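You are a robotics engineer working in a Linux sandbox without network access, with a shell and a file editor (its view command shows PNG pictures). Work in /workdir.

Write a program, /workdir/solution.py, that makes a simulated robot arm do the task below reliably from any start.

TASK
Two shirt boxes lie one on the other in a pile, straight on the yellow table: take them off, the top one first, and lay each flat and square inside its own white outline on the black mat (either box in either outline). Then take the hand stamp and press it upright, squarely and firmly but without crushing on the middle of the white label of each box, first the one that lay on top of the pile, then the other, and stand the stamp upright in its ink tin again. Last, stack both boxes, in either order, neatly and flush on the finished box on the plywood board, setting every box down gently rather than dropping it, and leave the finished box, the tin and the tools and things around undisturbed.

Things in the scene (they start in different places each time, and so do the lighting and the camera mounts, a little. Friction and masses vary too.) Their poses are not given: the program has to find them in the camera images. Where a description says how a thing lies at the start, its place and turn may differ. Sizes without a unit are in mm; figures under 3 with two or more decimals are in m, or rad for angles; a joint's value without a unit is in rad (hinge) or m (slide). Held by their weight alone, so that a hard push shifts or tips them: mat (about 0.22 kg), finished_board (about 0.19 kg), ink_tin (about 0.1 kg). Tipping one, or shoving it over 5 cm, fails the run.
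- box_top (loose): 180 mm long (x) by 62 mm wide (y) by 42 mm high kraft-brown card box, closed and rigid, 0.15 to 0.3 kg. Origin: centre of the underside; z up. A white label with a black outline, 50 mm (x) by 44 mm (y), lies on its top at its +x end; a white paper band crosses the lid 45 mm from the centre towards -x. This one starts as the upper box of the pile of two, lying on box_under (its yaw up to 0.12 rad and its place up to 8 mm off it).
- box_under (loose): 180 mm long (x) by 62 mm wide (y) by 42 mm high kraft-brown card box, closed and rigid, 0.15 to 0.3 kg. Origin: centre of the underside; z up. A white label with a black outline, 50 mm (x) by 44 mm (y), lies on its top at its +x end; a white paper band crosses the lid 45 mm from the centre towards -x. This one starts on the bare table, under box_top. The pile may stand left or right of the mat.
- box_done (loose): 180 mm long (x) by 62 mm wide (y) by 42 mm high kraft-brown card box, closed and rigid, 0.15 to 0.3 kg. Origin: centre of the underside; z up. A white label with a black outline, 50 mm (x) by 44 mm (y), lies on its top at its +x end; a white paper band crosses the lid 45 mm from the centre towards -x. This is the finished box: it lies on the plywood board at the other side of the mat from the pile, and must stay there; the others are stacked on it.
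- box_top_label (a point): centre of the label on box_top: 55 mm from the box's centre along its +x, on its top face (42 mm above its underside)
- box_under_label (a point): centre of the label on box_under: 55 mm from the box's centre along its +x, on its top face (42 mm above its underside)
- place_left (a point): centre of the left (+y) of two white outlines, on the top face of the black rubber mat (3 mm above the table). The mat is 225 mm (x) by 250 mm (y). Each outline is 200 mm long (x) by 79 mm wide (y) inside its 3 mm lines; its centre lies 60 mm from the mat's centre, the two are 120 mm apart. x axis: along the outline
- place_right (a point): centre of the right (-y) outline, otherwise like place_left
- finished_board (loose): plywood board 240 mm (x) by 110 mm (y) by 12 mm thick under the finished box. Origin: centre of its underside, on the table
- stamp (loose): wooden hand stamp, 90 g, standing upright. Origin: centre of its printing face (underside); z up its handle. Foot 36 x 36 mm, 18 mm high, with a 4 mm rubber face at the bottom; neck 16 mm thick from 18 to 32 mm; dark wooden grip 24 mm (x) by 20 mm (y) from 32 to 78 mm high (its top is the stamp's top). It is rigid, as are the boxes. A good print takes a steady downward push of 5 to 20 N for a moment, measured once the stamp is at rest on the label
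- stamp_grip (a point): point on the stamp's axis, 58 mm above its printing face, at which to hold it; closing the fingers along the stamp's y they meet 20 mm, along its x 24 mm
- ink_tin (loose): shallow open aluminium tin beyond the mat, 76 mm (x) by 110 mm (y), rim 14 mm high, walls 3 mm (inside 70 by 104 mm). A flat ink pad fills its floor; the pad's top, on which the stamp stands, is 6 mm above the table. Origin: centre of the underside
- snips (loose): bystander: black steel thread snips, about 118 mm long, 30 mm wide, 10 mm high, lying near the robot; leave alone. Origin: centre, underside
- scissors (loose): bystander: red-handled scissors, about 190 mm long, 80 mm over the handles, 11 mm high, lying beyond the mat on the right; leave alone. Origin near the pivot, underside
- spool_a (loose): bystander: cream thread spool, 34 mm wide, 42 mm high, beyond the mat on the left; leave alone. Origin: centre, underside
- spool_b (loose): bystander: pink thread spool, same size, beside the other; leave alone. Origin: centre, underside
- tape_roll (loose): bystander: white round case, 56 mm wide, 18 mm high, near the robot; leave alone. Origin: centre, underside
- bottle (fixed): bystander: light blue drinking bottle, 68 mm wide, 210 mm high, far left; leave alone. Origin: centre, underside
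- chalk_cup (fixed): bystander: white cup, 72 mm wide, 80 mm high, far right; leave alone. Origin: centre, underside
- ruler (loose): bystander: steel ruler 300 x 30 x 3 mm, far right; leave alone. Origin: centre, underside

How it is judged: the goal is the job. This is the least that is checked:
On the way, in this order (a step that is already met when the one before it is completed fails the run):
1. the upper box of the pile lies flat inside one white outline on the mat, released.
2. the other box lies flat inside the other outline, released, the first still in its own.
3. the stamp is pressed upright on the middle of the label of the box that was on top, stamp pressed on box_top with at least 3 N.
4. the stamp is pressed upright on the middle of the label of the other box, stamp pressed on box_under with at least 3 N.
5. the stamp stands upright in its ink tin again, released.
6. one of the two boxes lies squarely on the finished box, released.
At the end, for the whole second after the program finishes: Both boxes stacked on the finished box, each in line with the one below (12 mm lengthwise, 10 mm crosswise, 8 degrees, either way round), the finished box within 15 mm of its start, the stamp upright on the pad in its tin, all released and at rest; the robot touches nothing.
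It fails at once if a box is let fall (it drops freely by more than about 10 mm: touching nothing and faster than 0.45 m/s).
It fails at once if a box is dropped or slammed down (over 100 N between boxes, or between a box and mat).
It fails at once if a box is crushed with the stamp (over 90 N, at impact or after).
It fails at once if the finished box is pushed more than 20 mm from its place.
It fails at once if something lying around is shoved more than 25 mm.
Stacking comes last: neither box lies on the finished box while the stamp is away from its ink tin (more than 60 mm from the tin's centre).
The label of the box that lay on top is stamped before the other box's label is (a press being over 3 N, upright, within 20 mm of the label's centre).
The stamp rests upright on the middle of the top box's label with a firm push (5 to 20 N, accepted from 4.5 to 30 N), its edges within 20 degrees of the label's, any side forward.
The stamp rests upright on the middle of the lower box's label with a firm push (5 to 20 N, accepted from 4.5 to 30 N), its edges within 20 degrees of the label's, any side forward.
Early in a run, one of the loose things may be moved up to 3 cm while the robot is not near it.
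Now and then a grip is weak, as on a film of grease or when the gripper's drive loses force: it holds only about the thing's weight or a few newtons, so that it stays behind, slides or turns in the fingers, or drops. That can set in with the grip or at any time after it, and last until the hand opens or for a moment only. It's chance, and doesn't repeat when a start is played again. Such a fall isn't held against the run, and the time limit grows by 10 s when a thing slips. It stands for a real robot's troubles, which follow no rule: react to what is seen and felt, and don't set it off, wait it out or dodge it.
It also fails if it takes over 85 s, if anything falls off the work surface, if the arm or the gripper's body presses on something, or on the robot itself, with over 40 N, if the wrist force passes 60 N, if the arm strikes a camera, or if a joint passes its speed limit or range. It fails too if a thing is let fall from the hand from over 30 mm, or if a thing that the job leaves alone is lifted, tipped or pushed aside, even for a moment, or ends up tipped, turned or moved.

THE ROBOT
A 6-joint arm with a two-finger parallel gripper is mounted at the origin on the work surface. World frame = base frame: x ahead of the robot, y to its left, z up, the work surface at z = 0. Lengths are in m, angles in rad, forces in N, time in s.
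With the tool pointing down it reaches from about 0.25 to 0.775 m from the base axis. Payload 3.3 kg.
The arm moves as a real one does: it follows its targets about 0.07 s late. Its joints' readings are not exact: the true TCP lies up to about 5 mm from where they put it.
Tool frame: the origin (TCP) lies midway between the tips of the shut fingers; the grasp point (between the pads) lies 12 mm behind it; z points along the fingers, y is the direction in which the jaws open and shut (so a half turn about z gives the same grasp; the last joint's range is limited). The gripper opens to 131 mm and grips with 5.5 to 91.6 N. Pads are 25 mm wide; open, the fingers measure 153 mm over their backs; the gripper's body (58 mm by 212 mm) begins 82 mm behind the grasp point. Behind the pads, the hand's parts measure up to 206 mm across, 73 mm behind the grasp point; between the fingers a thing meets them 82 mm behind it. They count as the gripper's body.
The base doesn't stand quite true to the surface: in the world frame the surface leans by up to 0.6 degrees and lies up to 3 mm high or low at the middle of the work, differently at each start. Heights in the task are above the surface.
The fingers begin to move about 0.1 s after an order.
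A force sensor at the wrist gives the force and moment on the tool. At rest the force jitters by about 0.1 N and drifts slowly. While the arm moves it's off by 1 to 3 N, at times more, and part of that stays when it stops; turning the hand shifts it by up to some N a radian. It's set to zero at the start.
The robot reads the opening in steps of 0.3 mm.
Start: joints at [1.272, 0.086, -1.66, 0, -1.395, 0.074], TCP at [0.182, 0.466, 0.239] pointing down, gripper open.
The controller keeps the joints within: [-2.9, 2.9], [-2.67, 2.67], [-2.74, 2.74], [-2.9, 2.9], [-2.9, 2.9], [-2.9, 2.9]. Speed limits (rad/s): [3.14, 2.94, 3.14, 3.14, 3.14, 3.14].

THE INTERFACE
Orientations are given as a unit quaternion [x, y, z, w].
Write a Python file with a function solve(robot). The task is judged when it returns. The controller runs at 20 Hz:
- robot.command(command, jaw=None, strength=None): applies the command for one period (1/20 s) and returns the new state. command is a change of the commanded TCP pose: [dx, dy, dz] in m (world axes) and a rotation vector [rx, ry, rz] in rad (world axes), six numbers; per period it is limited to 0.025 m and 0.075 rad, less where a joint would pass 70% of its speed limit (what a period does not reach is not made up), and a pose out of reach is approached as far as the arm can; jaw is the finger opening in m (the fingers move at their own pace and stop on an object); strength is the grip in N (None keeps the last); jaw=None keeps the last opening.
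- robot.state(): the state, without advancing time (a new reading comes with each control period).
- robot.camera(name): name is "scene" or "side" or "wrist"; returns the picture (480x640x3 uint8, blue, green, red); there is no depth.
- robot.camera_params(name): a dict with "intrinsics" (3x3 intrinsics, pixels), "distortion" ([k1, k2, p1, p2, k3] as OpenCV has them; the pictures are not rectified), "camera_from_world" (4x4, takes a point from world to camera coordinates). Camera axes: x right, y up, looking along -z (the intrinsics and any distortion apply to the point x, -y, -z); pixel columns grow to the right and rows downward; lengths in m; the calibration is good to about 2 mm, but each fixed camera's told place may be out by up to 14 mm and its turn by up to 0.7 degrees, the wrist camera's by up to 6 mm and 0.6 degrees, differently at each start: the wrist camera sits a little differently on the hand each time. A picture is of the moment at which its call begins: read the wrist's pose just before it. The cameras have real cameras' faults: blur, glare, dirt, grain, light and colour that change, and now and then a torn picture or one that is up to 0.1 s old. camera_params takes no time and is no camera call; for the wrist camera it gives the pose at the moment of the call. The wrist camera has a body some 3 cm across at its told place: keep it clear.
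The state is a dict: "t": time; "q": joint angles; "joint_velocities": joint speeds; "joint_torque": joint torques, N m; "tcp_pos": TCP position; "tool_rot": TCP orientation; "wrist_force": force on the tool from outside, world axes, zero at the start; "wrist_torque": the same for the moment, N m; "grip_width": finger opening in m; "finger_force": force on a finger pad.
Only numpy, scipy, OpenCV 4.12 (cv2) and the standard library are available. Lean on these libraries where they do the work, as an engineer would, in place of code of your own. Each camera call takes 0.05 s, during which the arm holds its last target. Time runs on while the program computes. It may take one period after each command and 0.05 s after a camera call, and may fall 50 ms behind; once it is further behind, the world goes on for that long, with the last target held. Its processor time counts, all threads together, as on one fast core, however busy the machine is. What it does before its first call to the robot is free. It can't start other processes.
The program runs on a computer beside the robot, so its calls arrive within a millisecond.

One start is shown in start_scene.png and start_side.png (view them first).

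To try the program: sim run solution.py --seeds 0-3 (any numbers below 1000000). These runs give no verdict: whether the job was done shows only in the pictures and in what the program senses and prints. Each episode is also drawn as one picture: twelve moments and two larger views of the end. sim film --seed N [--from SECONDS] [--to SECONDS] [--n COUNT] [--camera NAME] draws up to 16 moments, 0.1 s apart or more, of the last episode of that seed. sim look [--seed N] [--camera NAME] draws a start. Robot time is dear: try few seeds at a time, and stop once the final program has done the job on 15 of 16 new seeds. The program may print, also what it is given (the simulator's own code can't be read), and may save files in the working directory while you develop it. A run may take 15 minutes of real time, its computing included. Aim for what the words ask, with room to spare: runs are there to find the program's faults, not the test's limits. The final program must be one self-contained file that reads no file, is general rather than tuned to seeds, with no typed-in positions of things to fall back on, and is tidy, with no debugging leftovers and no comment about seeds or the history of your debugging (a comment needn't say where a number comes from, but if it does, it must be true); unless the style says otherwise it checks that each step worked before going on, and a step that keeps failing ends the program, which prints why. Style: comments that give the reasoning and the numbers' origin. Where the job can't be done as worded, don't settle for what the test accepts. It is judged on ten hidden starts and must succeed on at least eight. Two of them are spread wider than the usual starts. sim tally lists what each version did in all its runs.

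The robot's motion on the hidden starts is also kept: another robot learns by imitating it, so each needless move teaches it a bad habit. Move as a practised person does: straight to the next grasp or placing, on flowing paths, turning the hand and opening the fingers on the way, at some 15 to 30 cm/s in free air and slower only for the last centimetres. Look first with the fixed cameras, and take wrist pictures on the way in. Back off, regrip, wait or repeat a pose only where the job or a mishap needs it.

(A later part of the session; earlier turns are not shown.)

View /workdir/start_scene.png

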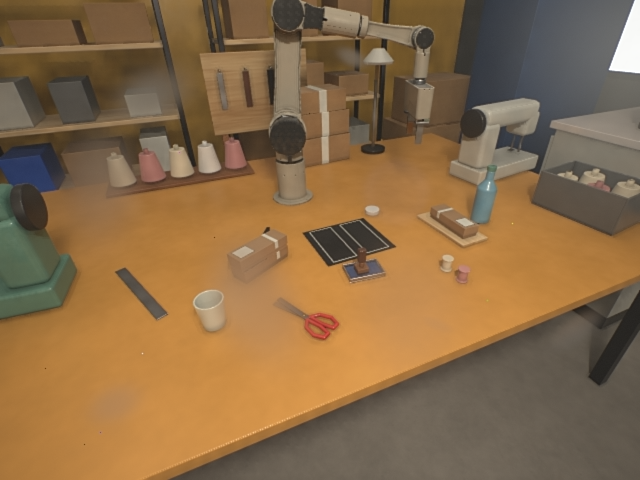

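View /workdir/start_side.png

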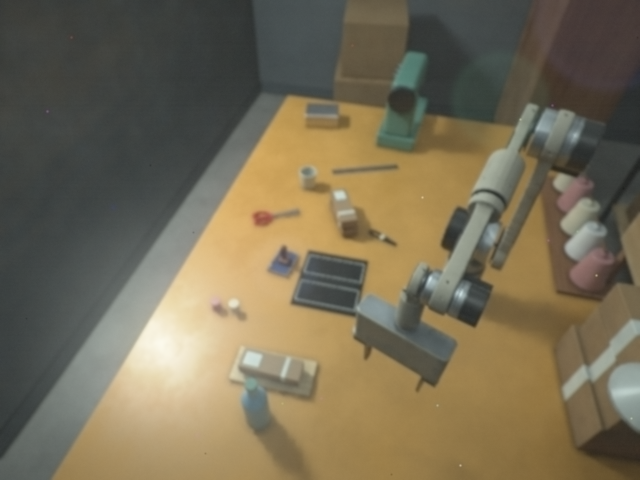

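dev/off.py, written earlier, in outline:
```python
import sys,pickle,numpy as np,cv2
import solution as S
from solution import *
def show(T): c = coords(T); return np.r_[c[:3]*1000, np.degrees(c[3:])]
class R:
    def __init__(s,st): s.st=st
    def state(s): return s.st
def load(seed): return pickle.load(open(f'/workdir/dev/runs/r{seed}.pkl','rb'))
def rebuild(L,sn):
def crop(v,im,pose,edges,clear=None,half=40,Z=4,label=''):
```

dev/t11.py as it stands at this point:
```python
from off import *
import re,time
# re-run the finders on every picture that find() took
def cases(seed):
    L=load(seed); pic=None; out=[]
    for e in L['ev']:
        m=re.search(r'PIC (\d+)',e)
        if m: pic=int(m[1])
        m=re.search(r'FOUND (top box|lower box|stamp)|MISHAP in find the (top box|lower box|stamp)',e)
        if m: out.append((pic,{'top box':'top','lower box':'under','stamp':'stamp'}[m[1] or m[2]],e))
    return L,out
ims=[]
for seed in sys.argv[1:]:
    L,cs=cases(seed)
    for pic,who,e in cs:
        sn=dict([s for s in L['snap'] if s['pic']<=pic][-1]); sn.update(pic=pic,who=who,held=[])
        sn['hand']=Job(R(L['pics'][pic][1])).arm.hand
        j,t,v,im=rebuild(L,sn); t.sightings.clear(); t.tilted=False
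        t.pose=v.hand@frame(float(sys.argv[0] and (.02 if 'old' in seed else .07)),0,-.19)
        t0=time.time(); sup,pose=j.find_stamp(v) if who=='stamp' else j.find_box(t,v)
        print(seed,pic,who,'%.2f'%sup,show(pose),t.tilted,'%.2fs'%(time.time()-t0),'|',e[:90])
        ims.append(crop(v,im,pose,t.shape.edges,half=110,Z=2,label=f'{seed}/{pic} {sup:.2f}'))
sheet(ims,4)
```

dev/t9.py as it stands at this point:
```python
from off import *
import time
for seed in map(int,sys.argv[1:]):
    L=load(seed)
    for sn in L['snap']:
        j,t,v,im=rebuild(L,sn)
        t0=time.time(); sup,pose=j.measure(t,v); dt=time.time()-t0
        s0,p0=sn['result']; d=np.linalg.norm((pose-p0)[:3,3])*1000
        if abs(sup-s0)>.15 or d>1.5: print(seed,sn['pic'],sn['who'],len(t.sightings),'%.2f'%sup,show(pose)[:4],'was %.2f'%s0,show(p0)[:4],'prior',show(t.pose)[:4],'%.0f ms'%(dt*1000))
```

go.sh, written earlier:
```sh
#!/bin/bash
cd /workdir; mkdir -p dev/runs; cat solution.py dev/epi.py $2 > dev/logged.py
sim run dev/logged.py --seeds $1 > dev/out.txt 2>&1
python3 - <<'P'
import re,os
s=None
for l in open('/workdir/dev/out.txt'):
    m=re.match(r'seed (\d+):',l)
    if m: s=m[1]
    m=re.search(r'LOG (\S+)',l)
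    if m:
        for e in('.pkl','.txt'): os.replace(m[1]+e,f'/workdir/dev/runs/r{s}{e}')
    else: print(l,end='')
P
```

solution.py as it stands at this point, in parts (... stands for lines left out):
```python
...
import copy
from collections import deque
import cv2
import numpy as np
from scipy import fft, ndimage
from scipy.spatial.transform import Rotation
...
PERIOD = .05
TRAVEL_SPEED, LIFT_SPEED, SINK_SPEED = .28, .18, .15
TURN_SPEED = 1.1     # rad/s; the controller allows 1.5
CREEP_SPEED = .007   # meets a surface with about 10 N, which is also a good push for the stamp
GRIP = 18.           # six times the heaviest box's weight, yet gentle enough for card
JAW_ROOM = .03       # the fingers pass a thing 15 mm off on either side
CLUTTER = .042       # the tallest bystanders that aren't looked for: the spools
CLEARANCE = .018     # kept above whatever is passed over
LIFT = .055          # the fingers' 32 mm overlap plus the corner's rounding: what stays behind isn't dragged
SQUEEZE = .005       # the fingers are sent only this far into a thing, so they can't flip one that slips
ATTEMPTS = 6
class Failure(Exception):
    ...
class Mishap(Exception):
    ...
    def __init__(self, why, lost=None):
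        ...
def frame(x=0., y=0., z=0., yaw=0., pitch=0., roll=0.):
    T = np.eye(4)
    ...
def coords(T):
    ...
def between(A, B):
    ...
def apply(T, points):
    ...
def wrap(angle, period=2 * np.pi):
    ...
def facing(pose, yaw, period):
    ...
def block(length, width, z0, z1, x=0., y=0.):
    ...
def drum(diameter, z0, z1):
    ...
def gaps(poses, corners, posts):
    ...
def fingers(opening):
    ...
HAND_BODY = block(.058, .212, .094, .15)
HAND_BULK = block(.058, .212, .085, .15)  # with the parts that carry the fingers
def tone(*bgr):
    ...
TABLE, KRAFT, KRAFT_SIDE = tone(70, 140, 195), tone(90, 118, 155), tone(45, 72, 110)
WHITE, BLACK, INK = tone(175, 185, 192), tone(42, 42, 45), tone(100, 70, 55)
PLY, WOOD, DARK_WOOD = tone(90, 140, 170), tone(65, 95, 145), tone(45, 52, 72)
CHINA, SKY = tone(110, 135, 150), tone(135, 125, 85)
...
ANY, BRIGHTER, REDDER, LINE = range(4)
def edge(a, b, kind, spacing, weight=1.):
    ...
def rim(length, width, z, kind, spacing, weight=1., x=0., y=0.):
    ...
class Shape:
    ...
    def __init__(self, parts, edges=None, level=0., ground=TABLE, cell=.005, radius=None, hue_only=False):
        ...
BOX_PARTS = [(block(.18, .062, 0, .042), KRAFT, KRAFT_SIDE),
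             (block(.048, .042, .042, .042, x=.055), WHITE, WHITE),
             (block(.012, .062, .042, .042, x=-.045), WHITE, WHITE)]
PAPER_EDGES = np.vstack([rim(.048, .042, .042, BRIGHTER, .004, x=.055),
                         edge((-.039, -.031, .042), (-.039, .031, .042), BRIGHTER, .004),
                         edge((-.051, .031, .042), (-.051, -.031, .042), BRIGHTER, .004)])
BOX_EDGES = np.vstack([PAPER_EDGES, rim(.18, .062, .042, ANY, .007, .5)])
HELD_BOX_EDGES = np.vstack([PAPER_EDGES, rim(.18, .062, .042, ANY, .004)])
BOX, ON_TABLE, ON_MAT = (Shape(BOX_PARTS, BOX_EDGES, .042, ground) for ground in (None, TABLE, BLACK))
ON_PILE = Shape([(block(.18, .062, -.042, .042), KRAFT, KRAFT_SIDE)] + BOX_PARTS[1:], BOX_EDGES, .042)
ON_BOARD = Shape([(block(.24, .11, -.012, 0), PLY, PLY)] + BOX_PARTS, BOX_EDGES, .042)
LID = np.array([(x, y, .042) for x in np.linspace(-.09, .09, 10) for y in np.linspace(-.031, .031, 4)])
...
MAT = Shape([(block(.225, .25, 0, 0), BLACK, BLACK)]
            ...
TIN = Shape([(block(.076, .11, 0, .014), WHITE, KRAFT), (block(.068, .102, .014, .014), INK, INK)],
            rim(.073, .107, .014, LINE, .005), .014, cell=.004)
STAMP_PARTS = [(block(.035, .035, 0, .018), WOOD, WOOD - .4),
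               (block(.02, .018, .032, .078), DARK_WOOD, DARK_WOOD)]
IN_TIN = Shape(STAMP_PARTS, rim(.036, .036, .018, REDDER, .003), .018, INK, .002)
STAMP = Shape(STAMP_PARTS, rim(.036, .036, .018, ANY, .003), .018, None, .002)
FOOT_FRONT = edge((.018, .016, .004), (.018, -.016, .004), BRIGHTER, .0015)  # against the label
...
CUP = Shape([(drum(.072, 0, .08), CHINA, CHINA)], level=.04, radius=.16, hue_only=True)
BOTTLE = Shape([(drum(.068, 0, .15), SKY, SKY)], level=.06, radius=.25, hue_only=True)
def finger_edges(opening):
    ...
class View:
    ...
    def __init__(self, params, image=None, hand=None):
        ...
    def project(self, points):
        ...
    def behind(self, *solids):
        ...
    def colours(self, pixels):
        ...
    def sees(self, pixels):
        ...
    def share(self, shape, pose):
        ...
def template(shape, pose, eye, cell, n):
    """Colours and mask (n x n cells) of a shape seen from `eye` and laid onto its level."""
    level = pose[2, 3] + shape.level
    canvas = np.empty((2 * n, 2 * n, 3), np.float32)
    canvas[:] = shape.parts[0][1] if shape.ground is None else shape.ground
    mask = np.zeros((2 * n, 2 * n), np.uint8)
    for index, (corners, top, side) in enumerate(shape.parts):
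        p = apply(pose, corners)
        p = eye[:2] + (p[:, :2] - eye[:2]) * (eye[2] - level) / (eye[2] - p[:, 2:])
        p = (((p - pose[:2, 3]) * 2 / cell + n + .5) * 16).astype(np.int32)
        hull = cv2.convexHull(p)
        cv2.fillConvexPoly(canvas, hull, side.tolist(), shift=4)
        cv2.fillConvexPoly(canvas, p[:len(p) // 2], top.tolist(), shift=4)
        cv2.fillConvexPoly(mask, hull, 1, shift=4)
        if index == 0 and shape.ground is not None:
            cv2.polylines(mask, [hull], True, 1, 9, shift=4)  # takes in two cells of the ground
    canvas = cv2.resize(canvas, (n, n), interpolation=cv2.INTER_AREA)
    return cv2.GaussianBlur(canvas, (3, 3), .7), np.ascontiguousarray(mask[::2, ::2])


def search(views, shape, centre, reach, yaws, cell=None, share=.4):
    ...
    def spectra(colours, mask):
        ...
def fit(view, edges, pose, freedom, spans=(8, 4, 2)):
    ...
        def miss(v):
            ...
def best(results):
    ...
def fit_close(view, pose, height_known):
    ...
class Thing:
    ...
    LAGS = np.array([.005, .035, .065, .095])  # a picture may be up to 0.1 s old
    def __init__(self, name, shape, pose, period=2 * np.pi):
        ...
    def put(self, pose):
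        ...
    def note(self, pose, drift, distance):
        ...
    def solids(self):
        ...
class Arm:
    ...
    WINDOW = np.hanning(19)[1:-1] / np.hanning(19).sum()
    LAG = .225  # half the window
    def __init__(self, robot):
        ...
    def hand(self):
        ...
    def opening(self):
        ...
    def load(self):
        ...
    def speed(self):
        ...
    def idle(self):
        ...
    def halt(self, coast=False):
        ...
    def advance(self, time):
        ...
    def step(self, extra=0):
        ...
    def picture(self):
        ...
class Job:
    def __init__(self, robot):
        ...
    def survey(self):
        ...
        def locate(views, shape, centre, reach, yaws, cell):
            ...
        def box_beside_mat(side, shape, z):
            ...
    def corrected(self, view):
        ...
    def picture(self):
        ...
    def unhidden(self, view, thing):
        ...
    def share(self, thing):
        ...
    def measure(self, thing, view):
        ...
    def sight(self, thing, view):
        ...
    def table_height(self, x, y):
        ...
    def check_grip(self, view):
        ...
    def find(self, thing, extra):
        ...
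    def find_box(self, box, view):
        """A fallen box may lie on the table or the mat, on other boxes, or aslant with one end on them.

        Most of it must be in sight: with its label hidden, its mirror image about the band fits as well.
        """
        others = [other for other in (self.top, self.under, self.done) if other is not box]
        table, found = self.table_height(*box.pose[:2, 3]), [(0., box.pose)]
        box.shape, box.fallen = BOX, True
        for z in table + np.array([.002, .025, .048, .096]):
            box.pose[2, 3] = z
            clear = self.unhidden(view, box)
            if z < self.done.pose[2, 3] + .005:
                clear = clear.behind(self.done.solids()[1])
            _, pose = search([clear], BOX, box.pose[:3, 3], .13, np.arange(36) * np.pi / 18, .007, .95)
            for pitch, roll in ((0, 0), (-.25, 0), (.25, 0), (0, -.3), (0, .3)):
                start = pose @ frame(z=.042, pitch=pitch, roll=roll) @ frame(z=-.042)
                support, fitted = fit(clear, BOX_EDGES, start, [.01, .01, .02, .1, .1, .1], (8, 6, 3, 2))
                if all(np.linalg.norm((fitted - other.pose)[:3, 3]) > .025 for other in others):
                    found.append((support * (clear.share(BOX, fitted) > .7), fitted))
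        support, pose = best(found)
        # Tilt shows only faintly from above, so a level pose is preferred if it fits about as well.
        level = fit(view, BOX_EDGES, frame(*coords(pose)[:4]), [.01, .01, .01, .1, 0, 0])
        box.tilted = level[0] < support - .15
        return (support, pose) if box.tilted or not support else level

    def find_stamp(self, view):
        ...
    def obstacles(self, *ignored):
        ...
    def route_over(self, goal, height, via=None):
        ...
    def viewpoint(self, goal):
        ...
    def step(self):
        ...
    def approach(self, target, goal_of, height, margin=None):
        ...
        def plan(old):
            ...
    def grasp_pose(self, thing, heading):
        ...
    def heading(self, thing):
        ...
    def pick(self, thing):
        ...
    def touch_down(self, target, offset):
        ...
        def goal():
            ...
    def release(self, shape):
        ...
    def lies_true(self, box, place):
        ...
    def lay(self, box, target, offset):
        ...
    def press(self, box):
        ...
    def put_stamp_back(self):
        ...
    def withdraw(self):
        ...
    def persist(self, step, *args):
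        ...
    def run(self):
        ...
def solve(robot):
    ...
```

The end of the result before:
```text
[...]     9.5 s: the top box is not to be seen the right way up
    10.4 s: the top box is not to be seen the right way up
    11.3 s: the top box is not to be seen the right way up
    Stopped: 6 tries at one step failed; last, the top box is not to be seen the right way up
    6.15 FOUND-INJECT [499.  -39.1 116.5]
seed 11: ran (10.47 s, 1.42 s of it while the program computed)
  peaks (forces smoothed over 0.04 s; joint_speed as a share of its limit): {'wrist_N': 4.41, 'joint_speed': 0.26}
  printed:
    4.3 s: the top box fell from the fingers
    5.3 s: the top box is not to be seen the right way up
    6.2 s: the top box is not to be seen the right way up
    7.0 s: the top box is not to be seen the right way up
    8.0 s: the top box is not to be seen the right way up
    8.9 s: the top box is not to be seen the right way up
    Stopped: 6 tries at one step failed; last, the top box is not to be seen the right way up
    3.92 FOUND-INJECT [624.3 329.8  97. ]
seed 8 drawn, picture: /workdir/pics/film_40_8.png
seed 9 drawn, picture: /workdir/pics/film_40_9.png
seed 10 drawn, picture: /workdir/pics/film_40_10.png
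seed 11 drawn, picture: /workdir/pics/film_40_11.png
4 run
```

```bash
cd /workdir/dev && python3 - <<'E'
from off import *
ims=[]
for s in (8,10,11):
    P=load(s)['pics']
    for k in (-5,-4): ims.append(P[k][3][:340])
sheet(ims,2)
E
```

View /workdir/dev/a.png

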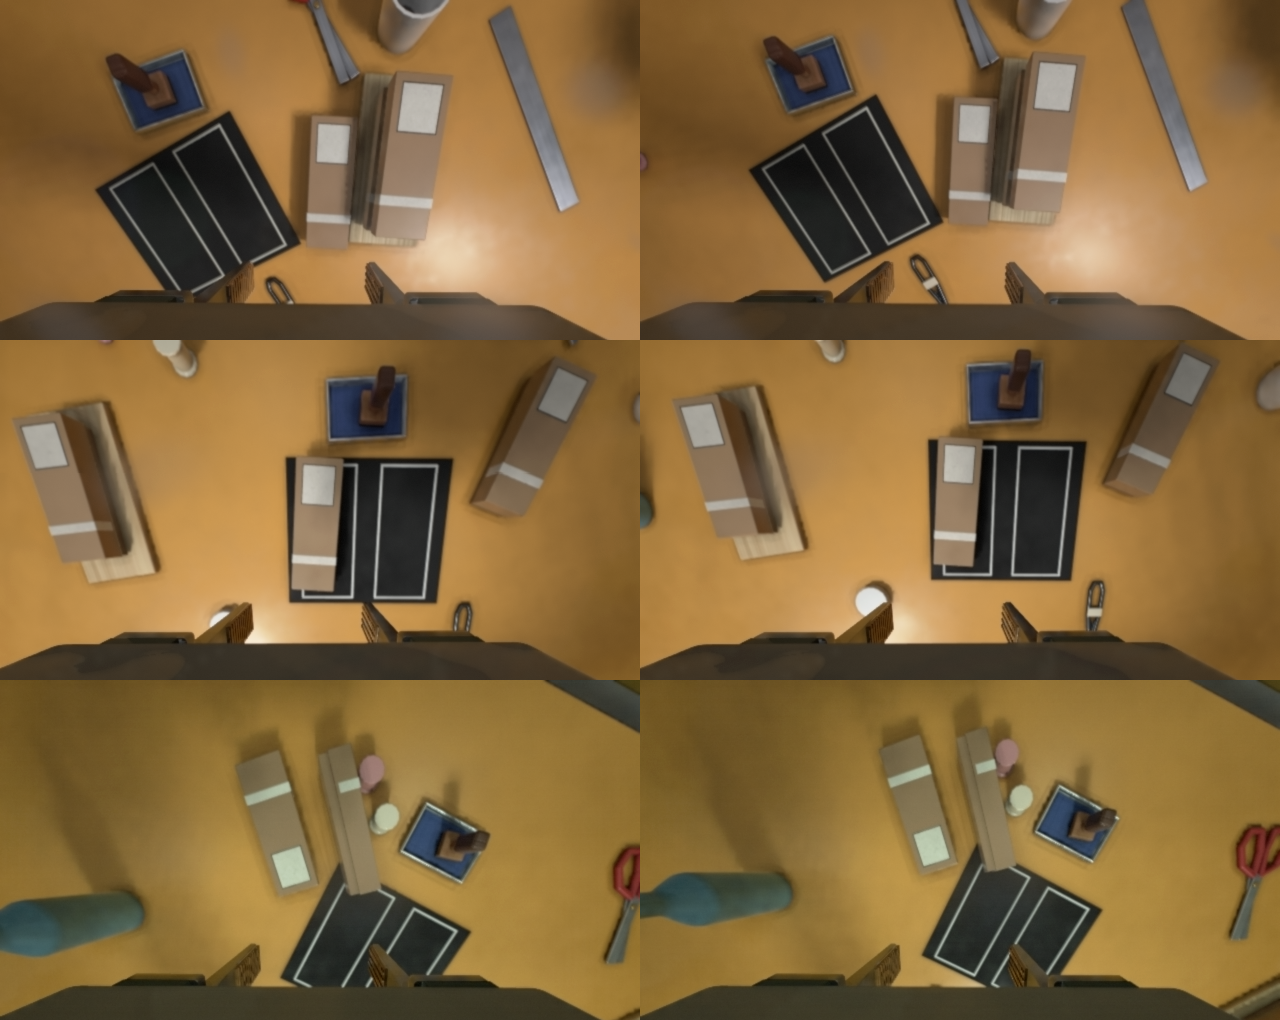

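```bash
cd /workdir/dev; python3 - <<'E'
import sys; sys.argv=['x']
from off import *
for seed,who in ((10,'top'),(8,'under')):
  L=load(seed); pic=len(L['pics'])-5
  sn=dict([s for s in L['snap'] if s['pic']<=pic][-1]); sn.update(pic=pic,who=who,held=[]); sn['hand']=Job(R(L['pics'][pic][1])).arm.hand
  j,t,v,im=rebuild(L,sn); t.pose=v.hand@frame(.07,0,-.19); print(show(t.pose))
  for z in (.002,.025,.048):
    t.pose[2,3]=z; c=j.unhidden(v,t)
    sc,p=search([c],BOX,t.pose[:3,3],.13,np.arange(36)*np.pi/18,.007,.95); print(z,sc,show(p))
    for fr in ([.01,.01,.02,.1,.1,.1],[.01,.01,.01,.1,0,0]):
        s,q=fit(c,BOX_EDGES,p,fr,(8,6,3,2)); print('   ',s,show(q))
E
```

```text
[476.9  38.5   3.5  -2.6  -0.4   0.1]
0.002 0.5883094 [532.9 -24.5   2.   90.    0.    0. ]
    0.34 [543.6 -13.7 -50.4  85.6 -15.4   1. ]
    0.43 [546.9 -25.8 -43.9  87.2   0.    0. ]
0.025 0.555921 [420.9 108.5  25.  180.    0.    0. ]
    0.0 [ 421.3  102.4   17.4 -177.8    0.5   -1.5]
    0.0 [ 420.6  100.2   23.4 -177.5    0.     0. ]
0.048 0.56126744 [434.9 101.5  48.  180.    0.    0. ]
    0.0 [ 434.1   97.7   42.7 -177.9    0.6   -0.9]
    0.0 [ 433.6   96.2   46.5 -177.8    0.     0. ]
[ 466.7 -271.5    4.1  -25.2   -0.4   -0.1]
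0.002 0.7163877 [ 543.7 -355.5    2.   130.     0.     0. ]
    0.20491803278688525 [ 538.1 -349.1    1.8  133.8  -11.3    2.9]
    0.1721311475409836 [ 549.  -358.   -16.2  133.7    0.     0. ]
0.025 0.70891535 [ 543.7 -355.5   25.   130.     0.     0. ]
    0.19672131147540983 [ 541.6 -355.5   23.   134.1   -2.2    4.7]
    0.16393442622950818 [ 545.  -354.    27.5  134.1    0.     0. ]
0.048 0.67628866 [ 543.7 -348.5   48.   140.     0.     0. ]
    0.23008849557522124 [ 560.  -355.    24.8  147.8   16.5    3.4]
    0.21212121212121213 [ 549.6 -347.6   43.   143.4    0.     0. ]
```

```bash
cd /workdir && python3 - <<'E'
s=open('solution.py').read()
def rep(a,b,n=1):
    global s
    assert s.count(a)==n,(s.count(a),a)
    s=s.replace(a,b)
rep('''  # takes in two cells of the ground
''','''  # takes in two cells of the ground
    if shape.ground is None:  # or the unknown ground would bleed in
        mask = cv2.erode(mask, np.ones((5, 5), np.uint8))
''')
rep('''        for z in table + np.array([.002, .025, .048, .096]):
            box.pose[2, 3] = z
            clear = self.unhidden(view, box)
            if z < self.done.pose[2, 3] + .005:
                clear = clear.behind(self.done.solids()[1])
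            _, pose = search([clear], BOX, box''','''        for shape, z in ((ON_TABLE, 0), (ON_MAT, .003), (BOX, .003), (BOX, .025), (BOX, .048), (BOX, .096)):
            if best(found)[0] > .85:
                break
            box.pose[2, 3] = table + z
            clear = self.unhidden(view, box)
            if z < .012:
                clear = clear.behind(self.done.solids()[1])
            _, pose = search([clear], shape, box''')
open('solution.py','w').write(s)
E
cd dev; for s in 8 9 10 11; do cp runs/r$s.pkl runs/rd$s.pkl; done; python3 t11.py old7 old8 old9 d8 d9 d10 d11 | cut -c1-170; python3 t9.py 2 4 5 6
```

```text
old7 8 top 0.97 [ 421.6 -214.6    1.3  -23.8    0.     0. ] False 0.19s | 7.95 FOUND top box [ 421.6 -214.6    1.3  -23.8    0.     0. ]
old7 19 under 0.84 [ 452.  -327.3   -1.   -46.1    0.     0. ] False 0.13s | 17.65 FOUND lower box [ 452.  -327.3   -1.   -46.1    0.     0. ]
old7 41 top 0.98 [462.6  99.3   4.   26.1   0.    0. ] False 0.15s | 36.67 FOUND top box [462.6  99.3   4.   26.1   0.    0. ]
old8 19 under 0.40 [ 484.1  180.5   49.4 -127.2   15.3   -4.9] True 0.86s | 15.60 FOUND lower box [396.3 158.7   1.9 -35.1   0.    0. ]
old8 22 under 0.92 [396.6 159.7   2.8 -35.2   0.    0. ] False 0.12s | 18.26 MISHAP in find the lower box is not to be seen the right way up
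old8 23 under 0.95 [396.6 159.8   3.2 -35.2   0.    0. ] False 0.13s | 18.62 MISHAP in find the lower box is not to be seen the right way up
old9 21 under 0.94 [533.4  67.8   3.6   1.6   0.    0. ] False 0.24s | 15.63 FOUND lower box [ 442.9   65.5    1.9 -178.3    0.     0. ]
old9 41 stamp 0.14 [709.9  76.1   4.6  51.8   0.    0. ] False 0.14s | 31.40 MISHAP in find the stamp is not to be seen the right way up
old9 42 stamp 0.14 [709.9  76.3   4.6  53.    0.    0. ] False 0.18s | 31.61 MISHAP in find the stamp is not to be seen the right way up
d8 7 top 0.96 [361.3 173.5   2.2 -48.2   0.    0. ] False 0.16s | 6.28 FOUND top box [361.3 173.5   2.2 -48.2   0.    0. ]
d8 20 under 0.75 [462.   72.1   4.4  -9.4   0.    0. ] False 0.87s | 17.70 FOUND lower box [462.   72.1   4.4  -9.4   0.    0. ]
d8 42 top 0.92 [ 502.4 -252.3    3.8  -33.     0.     0. ] False 0.35s | 35.73 FOUND top box [ 502.4 -252.2    3.8  -33.     0.     0. ]
d8 57 under 0.93 [ 459.  -292.5    3.1  -28.4    0.     0. ] False 0.41s | 45.85 MISHAP in find the lower box is not to be seen the right way up
d8 58 under 0.90 [ 458.8 -292.7    2.8  -28.4    0.     0. ] False 0.34s | 46.73 MISHAP in find the lower box is not to be seen the right way up
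d8 59 under 0.96 [ 458.5 -292.9    2.4  -28.4    0.     0. ] False 0.13s | 47.65 MISHAP in find the lower box is not to be seen the right way up
d8 60 under 0.95 [ 459.1 -292.5    3.3  -28.3    0.     0. ] False 0.26s | 48.71 MISHAP in find the lower box is not to be seen the right way up
d8 61 under 0.93 [ 458.7 -292.6    2.6  -28.4    0.     0. ] False 0.33s | 49.58 MISHAP in find the lower box is not to be seen the right way up
d9 9 top 0.98 [509.2  40.7   3.9   1.3   0.    0. ] False 0.48s | 6.21 FOUND top box [509.2  40.7   3.9   1.3   0.    0. ]
d9 21 under 0.92 [530.9 185.5   1.1  19.4   0.    0. ] False 0.24s | 15.85 FOUND lower box [530.9 185.5   1.1  19.4   0.    0. ]
d9 44 top 0.96 [ 511.6 -110.     4.1   11.4    0.     0. ] False 0.19s | 33.92 FOUND top box [ 511.6 -110.     4.1   11.4    0.     0. ]
d9 56 under 0.99 [521.7  12.5   2.8  12.6   0.    0. ] False 0.47s | 42.75 FOUND lower box [521.7  12.5   2.8  12.6   0.    0. ]
d10 9 top 1.00 [478.5  35.    6.5  -6.3   0.    0. ] False 0.46s | 8.04 MISHAP in find the top box is not to be seen the right way up
d10 10 top 0.99 [478.8  35.3   5.4  -6.3   0.    0. ] False 0.40s | 8.88 MISHAP in find the top box is not to be seen the right way up
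d10 11 top 0.99 [478.6  35.4   5.2  -6.4   0.    0. ] False 0.35s | 9.65 MISHAP in find the top box is not to be seen the right way up
d10 12 top 0.96 [478.9  35.1   5.7  -6.3   0.    0. ] False 0.30s | 10.70 MISHAP in find the top box is not to be seen the right way up
d10 13 top 0.99 [478.7  35.2   5.2  -6.3   0.    0. ] False 0.33s | 11.59 MISHAP in find the top box is not to be seen the right way up
d11 7 top 0.36 [571.5 310.5   7.6 -51.5 -30.9   1.5] True 0.71s | 5.55 MISHAP in find the top box is not to be seen the right way up
d11 8 top 0.38 [573.3 309.3  10.3 -54.  -32.8   5.2] True 0.72s | 6.39 MISHAP in find the top box is not to be seen the right way up
d11 9 top 0.24 [641.6 266.5  31.8 146.2   7.5 -19.2] True 0.68s | 7.26 MISHAP in find the top box is not to be seen the right way up
d11 10 top 0.31 [555.4 329.1  26.1 -51.3   0.    0. ] False 0.80s | 8.29 MISHAP in find the top box is not to be seen the right way up
d11 11 top 0.39 [574.1 309.7  10.7 -54.7 -32.8   6. ] True 0.82s | 9.17 MISHAP in find the top box is not to be seen the right way up
2 41 top 1 0.64 [393.7 239.5  55.6   2.1] was 0.79 [382.5 239.5  55.7   1.6] prior [386.2 226.3  55.9   0.6] 19 ms
```

```bash
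cd /workdir && dev/go.sh 12-19 2>&1 | cut -c1-160 | grep -v drawn
```

```text
seed 12: ran (35.83 s, 0.42 s of it while the program computed)
  peaks (forces smoothed over 0.04 s; joint_speed as a share of its limit): {'wrist_N': 13.01, 'joint_speed': 0.55}
  printed:
    30.5 s: the finished box is not where it was last seen
    31.6 s: the finished box is not to be seen the right way up
    32.3 s: the finished box is not to be seen the right way up
    32.9 s: the finished box is not to be seen the right way up
    33.7 s: the finished box is not to be seen the right way up
    34.4 s: the finished box is not to be seen the right way up
    Stopped: 6 tries at one step failed; last, the finished box is not to be seen the right way up
    8.44 TOUCH top box on mat 9.06 rel [ 0.1  0.2 -1.9]
    8.69 LAID top box sup 1.00 [-0.5 -0.6 -0.9  0.6]
    14.99 TOUCH lower box on mat 3.60 rel [ 0.1  0.2 -0.6]
    15.24 LAID lower box sup 0.36 [-0.1  0.  -1.9  0. ]
    15.24 LAID top box sup 0.36 [-0.7 -0.6 -2.2  0.6]
    20.04 TOUCH stamp on top box 8.47 rel [ 0.4  0.5 -0.1]
    20.64 PRESSED top box 9.21
    22.49 TOUCH stamp on lower box 7.93 rel [ 0.4  0.2 -0. ]
    23.09 PRESSED lower box 7.30
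    25.54 TOUCH stamp on ink tin 6.76 rel [ 0.   0.9 -0.4]
seed 13: ran (41.37 s, 0.37 s of it while the program computed)
  peaks (forces smoothed over 0.04 s; joint_speed as a share of its limit): {'wrist_N': 15.53, 'joint_speed': 0.53}
  printed:
    19.6 s: the stamp gave way in the fingers on the top box
    7.47 TOUCH top box on mat 16.08 rel [ 0.2  0.2 -2.1]
    7.72 LAID top box sup 1.00 [   0.    -1.2   -2.1 -179.5]
    13.22 TOUCH lower box on mat 16.24 rel [ 0.2  0.2 -2.8]
    13.47 LAID lower box sup 0.56 [   0.2    1.2   -0.3 -179.9]
    13.47 LAID top box sup 0.56 [  -0.1   -0.7   -1.8 -179.6]
    19.47 TOUCH stamp on top box None rel [-0.1 -0.3 -7.6]
    21.92 TOUCH stamp on top box 5.12 rel [-0.1 -0.3 -0.2]
    22.52 PRESSED top box 13.17
    24.67 TOUCH stamp on lower box 13.98 rel [-0.3  0.2 -2.1]
    25.27 PRESSED lower box 15.89
    27.82 TOUCH stamp on ink tin 5.97 rel [0.2 0.3 0.9]
    33.17 TOUCH top box on finished box 9.71 rel [0.1 0.2 0.6] plane err 0.18
    33.42 LAID top box sup 0.88 [  0.    0.2   0.6 179.9]
    39.17 TOUCH lower box on top box 10.69 rel [-0.2 -0.3  1.9]
    39.42 LAID lower box sup 0.83 [-0.  -0.6  0.1 -0. ]
seed 14: ran (37.54 s, 0.84 s of it while the program computed)
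  peaks (forces smoothed over 0.04 s; joint_speed as a share of its limit): {'wrist_N': 13.77, 'joint_speed': 0.44}
  printed:
    7.34 TOUCH top box on mat 12.38 rel [ 0.2  0.2 -0.7]
    7.59 LAID top box sup 1.00 [ -0.3   1.6  -0.5 179.5]
    13.59 TOUCH lower box on mat 10.88 rel [ 0.2  0.2 -1.3]
    13.84 LAID lower box sup 0.84 [  0.1   1.1   0.  179.8]
    13.84 LAID top box sup 0.84 [ -0.3   1.6   0.8 179.6]
    18.44 TOUCH stamp on top box 3.41 rel [-0.2 -0.2 -1.4]
    19.04 PRESSED top box 12.59
    21.04 TOUCH stamp on lower box 11.55 rel [-0.2 -0.2 -1.1]
    21.64 PRESSED lower box 13.00
    24.09 TOUCH stamp on ink tin 4.17 rel [ 0.2  0.2 -0.1]
    29.19 TOUCH top box on finished box 13.45 rel [0.2 0.  1.6] plane err 0.79
    29.44 LAID top box sup 0.86 [  -0.    -0.4    1.6 -179.7]
    35.34 TOUCH lower box on top box 7.50 rel [-0.1 -0.1 -0.3]
    35.59 LAID lower box sup 0.64 [-0.  -0.5 -0.3 -0.3]
seed 15: ran (36.65 s, 0.35 s of it while the program computed)
  peaks (forces smoothed over 0.04 s; joint_speed as a share of its limit): {'wrist_N': 16.71, 'joint_speed': 0.45}
  printed:
    6.45 TOUCH top box on mat 18.79 rel [ 0.1  0.2 -1.8]
    6.70 LAID top box sup 1.00 [-1.   1.3 -2.8 -0.8]
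    12.35 TOUCH lower box on mat 10.80 rel [ 0.1  0.2 -2. ]
    12.60 LAID lower box sup 0.92 [-0.2  1.  -0.5 -0.6]
    12.60 LAID top box sup 0.92 [-1.1  1.5 -1.2 -0.8]
    17.10 TOUCH stamp on top box 4.42 rel [ 0.2 -0.1 -0.3]
    17.70 PRESSED top box 7.11
    19.55 TOUCH stamp on lower box 5.08 rel [ 0.2  0.4 -0.1]
    20.15 PRESSED lower box 8.77
    22.40 TOUCH stamp on ink tin 6.47 rel [ 0.2 -0.2 -0.5]
    27.65 TOUCH top box on finished box 13.36 rel [ 0.2 -0.1  2.7] plane err 2.74
    27.90 LAID top box sup 0.86 [-0.1 -0.4  0.3  0.1]
    34.45 TOUCH lower box on top box 6.12 rel [ 0.1  0.2 -0.6]
    34.70 LAID lower box sup 0.66 [ 0.1  0.1 -0.6  0.1]
seed 16: ran (41.05 s, 0.55 s of it while the program computed)
  peaks (forces smoothed over 0.04 s; joint_speed as a share of its limit): {'wrist_N': 12.56, 'joint_speed': 0.48}
  printed:
    5.5 s: the top box stayed behind
    10.95 TOUCH top box on mat 2.55 rel [ 0.1  0.3 -2. ]
    11.20 LAID top box sup 1.00 [-0.7 -1.3 -2.4  0.6]
    17.80 TOUCH lower box on mat 13.96 rel [ 0.1  0.2 -2.2]
    18.10 LAID lower box sup 0.71 [-0.3  0.2 -1.2  0.1]
    18.10 LAID top box sup 0.71 [-1.  -1.  -1.3  0.6]
    22.80 TOUCH stamp on top box 7.12 rel [ 0.4  0.1 -0.8]
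    23.40 PRESSED top box 7.56
    25.30 TOUCH stamp on lower box 5.10 rel [ 0.3  0.2 -0.5]
    25.90 PRESSED lower box 7.08
    28.20 TOUCH stamp on ink tin 4.81 rel [ 0.1  1.  -0.5]
    33.30 TOUCH top box on finished box 14.85 rel [0.3 0.6 2.6] plane err -0.08
    33.55 LAID top box sup 0.86 [0.2 0.4 2.6 0.2]
    38.85 TOUCH lower box on top box 9.76 rel [ 0.2  0.3 -0.3]
    39.10 LAID lower box sup 0.86 [ 0.1  0.4 -0.3 -0. ]
seed 17: ran (39.33 s, 0.33 s of it while the program computed)
  peaks (forces smoothed over 0.04 s; joint_speed as a share of its limit): {'wrist_N': 14.74, 'joint_speed': 0.46}
  printed:
    4.1 s: the top box stayed behind
    9.53 TOUCH top box on mat 14.89 rel [ 0.1  0.2 -2.5]
    9.78 LAID top box sup 1.00 [ -1.2   1.   -2.2 179.7]
    16.83 TOUCH lower box on mat 16.00 rel [ 0.1  0.2 -2.5]
    17.08 LAID lower box sup 0.83 [   0.1    0.4   -1.6 -179.8]
    17.08 LAID top box sup 0.83 [ -0.8   1.   -1.3 179.8]
    21.63 TOUCH stamp on top box 8.58 rel [-0.2  0.1  0.2]
    22.23 PRESSED top box 10.85
    23.88 TOUCH stamp on lower box 9.42 rel [-0.4 -0.4  1.4]
    24.48 PRESSED lower box 11.49
    26.98 TOUCH stamp on ink tin 6.92 rel [ 0.2 -0.2 -0.3]
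    31.78 TOUCH top box on finished box 11.11 rel [0.1 0.  0.4] plane err 0.14
    32.03 LAID top box sup 0.81 [  0.    0.1   0.4 180. ]
    37.13 TOUCH lower box on top box 10.00 rel [-0.1 -0.  -1.2]
    37.38 LAID lower box sup 0.69 [-0.1 -0.6 -1.2 -0.2]
seed 18: ran (35.7 s, 0.3 s of it while the program computed)
  peaks (forces smoothed over 0.04 s; joint_speed as a share of its limit): {'wrist_N': 10.56, 'joint_speed': 0.52}
  printed:
    6.10 TOUCH top box on mat 11.19 rel [ 0.1  0.2 -0.7]
    6.35 LAID top box sup 1.00 [-0.4 -1.1 -1.9 -0.2]
    12.55 TOUCH lower box on mat 11.65 rel [ 0.1  0.2 -2.2]
    12.80 LAID lower box sup 0.11 [ 0.2  0.1 -0.7  0.2]
    12.80 LAID top box sup 0.11 [ 0.1 -1.1 -0.4 -0.1]
    17.20 TOUCH stamp on top box 2.92 rel [0.4 0.1 1.1]
    17.80 PRESSED top box 11.13
    19.45 TOUCH stamp on lower box 9.72 rel [0.4 0.2 1.6]
    20.05 PRESSED lower box 10.42
    22.20 TOUCH stamp on ink tin 4.70 rel [ 0.2  0.2 -0.4]
    27.40 TOUCH top box on finished box 5.80 rel [0.5 0.4 2.1] plane err -0.48
    27.65 LAID top box sup 0.91 [0.4 0.2 2.1 0.3]
    33.50 TOUCH lower box on top box 4.28 rel [ 0.2  0.1 -0.7]
    33.75 LAID lower box sup 0.87 [ 0.2 -0.4 -0.7  0.1]
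seed 19: ran (36.99 s, 0.34 s of it while the program computed)
  peaks (forces smoothed over 0.04 s; joint_speed as a share of its limit): {'wrist_N': 12.31, 'joint_speed': 0.33}
  printed:
    6.14 TOUCH top box on mat 4.85 rel [ 0.1  0.2 -2.6]
    6.39 LAID top box sup 0.97 [-0.4  0.5 -2.4 -0.4]
    11.89 TOUCH lower box on mat 14.39 rel [ 0.   0.5 -1.8]
    12.14 LAID lower box sup 0.11 [ 0.9  0.7 -0.9 -0.2]
    12.14 LAID top box sup 0.11 [ 0.5  0.5 -1.4 -0.3]
    16.44 TOUCH stamp on top box 7.49 rel [0.4 0.3 1.1]
    17.04 PRESSED top box 11.15
    18.69 TOUCH stamp on lower box 4.10 rel [0.2 0.2 1.3]
    19.29 PRESSED lower box 8.47
    21.34 TOUCH stamp on ink tin 6.58 rel [0.3 0.2 0. ]
    27.29 TOUCH top box on finished box 8.06 rel [0.  0.  1.4] plane err -0.30
    27.54 LAID top box sup 0.91 [-0.1  0.4  1.4 -0.3]
    34.79 TOUCH lower box on top box 4.39 rel [ 0.   0.1 -0.2]
    35.04 LAID lower box sup 0.84 [ 0.3  0.5 -0.2 -0.3]
8 run
```

```bash
cd /workdir && cut -c1-200 dev/runs/r12.txt | awk '$1>27 || NR<11'; cd dev; python3 - <<'E'
from off import *
L=load(12); P=L['pics']
ims=[P[0][3][100:440],P[1][3][100:440]]+[P[k][3][:340] for k in (-14,-12,-10,-8,-5,-4,-3)]
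sheet(ims,3)
E
```

View /workdir/dev/a.png

```text
0.05 PIC 0 scene
0.10 PIC 1 side
0.15 PIC 2 wrist
0.49 survey 
    mat [448.  107.2   3.   -3.2] 
    top box [ 490.  -296.8   42.    45.9] 
    finished box [616.  253.2  12.  116.1] 
    ink tin [643.5 159.    0.  -10.1] 
 [[ 494.   614.    34.   170. ]
 [ 494.   614.    18.   210. ]
 [ 655.6 -423.2   36.    80. ]] [ 2.2  0.6  4.7  0.   0.  -0. ]
27.09 PIC 33 wrist
27.09   sight top box True score 0.77 sup 0.85 [431.5 169.    3.5  -2.3   0.   -0. ] -> [431.6 169.    3.6  -2.5] hand [434.7 167.8  87.9  -2.8] v [-56.6  11.8 -66.6]
28.04 PIC 34 wrist
28.04 CLOSED top box ff 17.99 61.98 sup 0.97 [  0.1   0.4 -11.6  -0.2   0.1  -0. ] expected [ -0.5  -0.4 -11.6   0.    0.1  -0. ]
28.74 PIC 35 wrist
28.74   grip sup 0.91  [  0.1   0.4 -11.6  -0.2   0.1  -0. ]
28.74   sight finished box None score 0.25 sup 0.16 [643.7 200.4  12.4 -81.4   0.    0. ] -> [616.  253.2  12.  116.1] hand [438.6 173.7  75.6  -9.3] v [71.7 42.7 93.8]
28.94 PIC 36 wrist
28.94   grip sup 0.92  [  0.1   0.4 -11.6  -0.2   0.1  -0. ]
28.94   sight finished box None score 0.23 sup 0.14 [590.5 205.1  12.5 -46.1   0.    0. ] -> [616.  253.2  12.  116.1] hand [453.6 182.7  84.7 -21.1] v [79.6 49.9 40. ]
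29.14 PIC 37 wrist
29.14   grip sup 0.91  [  0.1   0.4 -11.6  -0.2   0.1  -0. ]
29.14   sight finished box None score 0.22 sup 0.15 [620.6 259.2   8.6 125.    0.    0. ] -> [616.  253.2  12.  116.1] hand [469.5 192.3  92.5 -33.5] v [78.5 49.7 48.3]
29.34 PIC 38 wrist
29.34   grip sup 0.88  [  0.1   0.4 -11.6  -0.2   0.1  -0. ]
29.34   sight finished box None score 0.28 sup 0.21 [578.4 249.4  21.   96.3   0.    0. ] -> [616.  253.2  12.  116.1] hand [485.8 201.9 101.3 -45.8] v [78.4 49.1 51.7]
29.54 PIC 39 wrist
29.54   grip sup 0.88  [  0.1   0.4 -11.6  -0.2   0.1  -0. ]
29.54   sight finished box None score 0.24 sup 0.33 [613.5 207.4  12.3  94.9   0.    0. ] -> [616.  253.2  12.  116.1] hand [501.9 211.5 110.8 -58. ] v [77.1 48.  56.9]
29.74 PIC 40 wrist
29.74   grip sup 0.85  [  0.1   0.4 -11.6  -0.2   0.1  -0. ]
29.74   sight finished box None score 0.28 sup 0.31 [614.5 207.5  13.   94.9   0.    0. ] -> [616.  253.2  12.  116.1] hand [511.1 216.7 116.5 -63.4] v [0.  1.3 7.8]
29.94 PIC 41 wrist
29.94   grip sup 0.85  [  0.1   0.4 -11.6  -0.2   0.1  -0. ]
29.94   sight finished box None score 0.27 sup 0.31 [614.5 208.6  12.4  95.    0.    0. ] -> [616.  253.2  12.  116.1] hand [511.1 216.6 116.5 -63.7] v [ 2.7 -1.  -1.7]
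30.14 PIC 42 wrist
30.14   grip sup 0.86  [  0.1   0.4 -11.6  -0.2   0.1  -0. ]
30.14   sight finished box None score 0.26 sup 0.30 [614.7 208.4  13.1  95.3   0.    0. ] -> [616.  253.2  12.  116.1] hand [511.6 216.8 116.1 -63.7] v [ 1.4  0.7 -1.4]
30.34 PIC 43 wrist
30.34   grip sup 0.85  [  0.1   0.4 -11.6  -0.2   0.1  -0. ]
30.34   sight finished box None score 0.28 sup 0.30 [613.9 208.   13.9  94.8   0.    0. ] -> [616.  253.2  12.  116.1] hand [511.8 216.9 116.  -63.7] v [ 0.6  0.4 -0. ]
30.54 PIC 44 wrist
30.54   grip sup 0.88  [  0.1   0.4 -11.6  -0.2   0.1  -0. ]
30.54   sight finished box None score 0.26 sup 0.31 [614.4 208.2  13.9  95.4   0.    0. ] -> [616.  253.2  12.  116.1] hand [511.8 216.9 116.1 -63.7] v [0.4 0.  0.1]
30.54 MISHAP in touch_down the finished box is not where it was last seen
30.54 MISHAP in lay the finished box is not where it was last seen
31.69 PIC 45 wrist
31.69 MISHAP in find the finished box is not to be seen the right way up
32.34 PIC 46 wrist
32.34 MISHAP in find the finished box is not to be seen the right way up
32.99 PIC 47 wrist
32.99 MISHAP in find the finished box is not to be seen the right way up
33.79 PIC 48 wrist
33.79 MISHAP in find the finished box is not to be seen the right way up
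34.44 PIC 49 wrist
34.44 MISHAP in find the finished box is not to be seen the right way up
```

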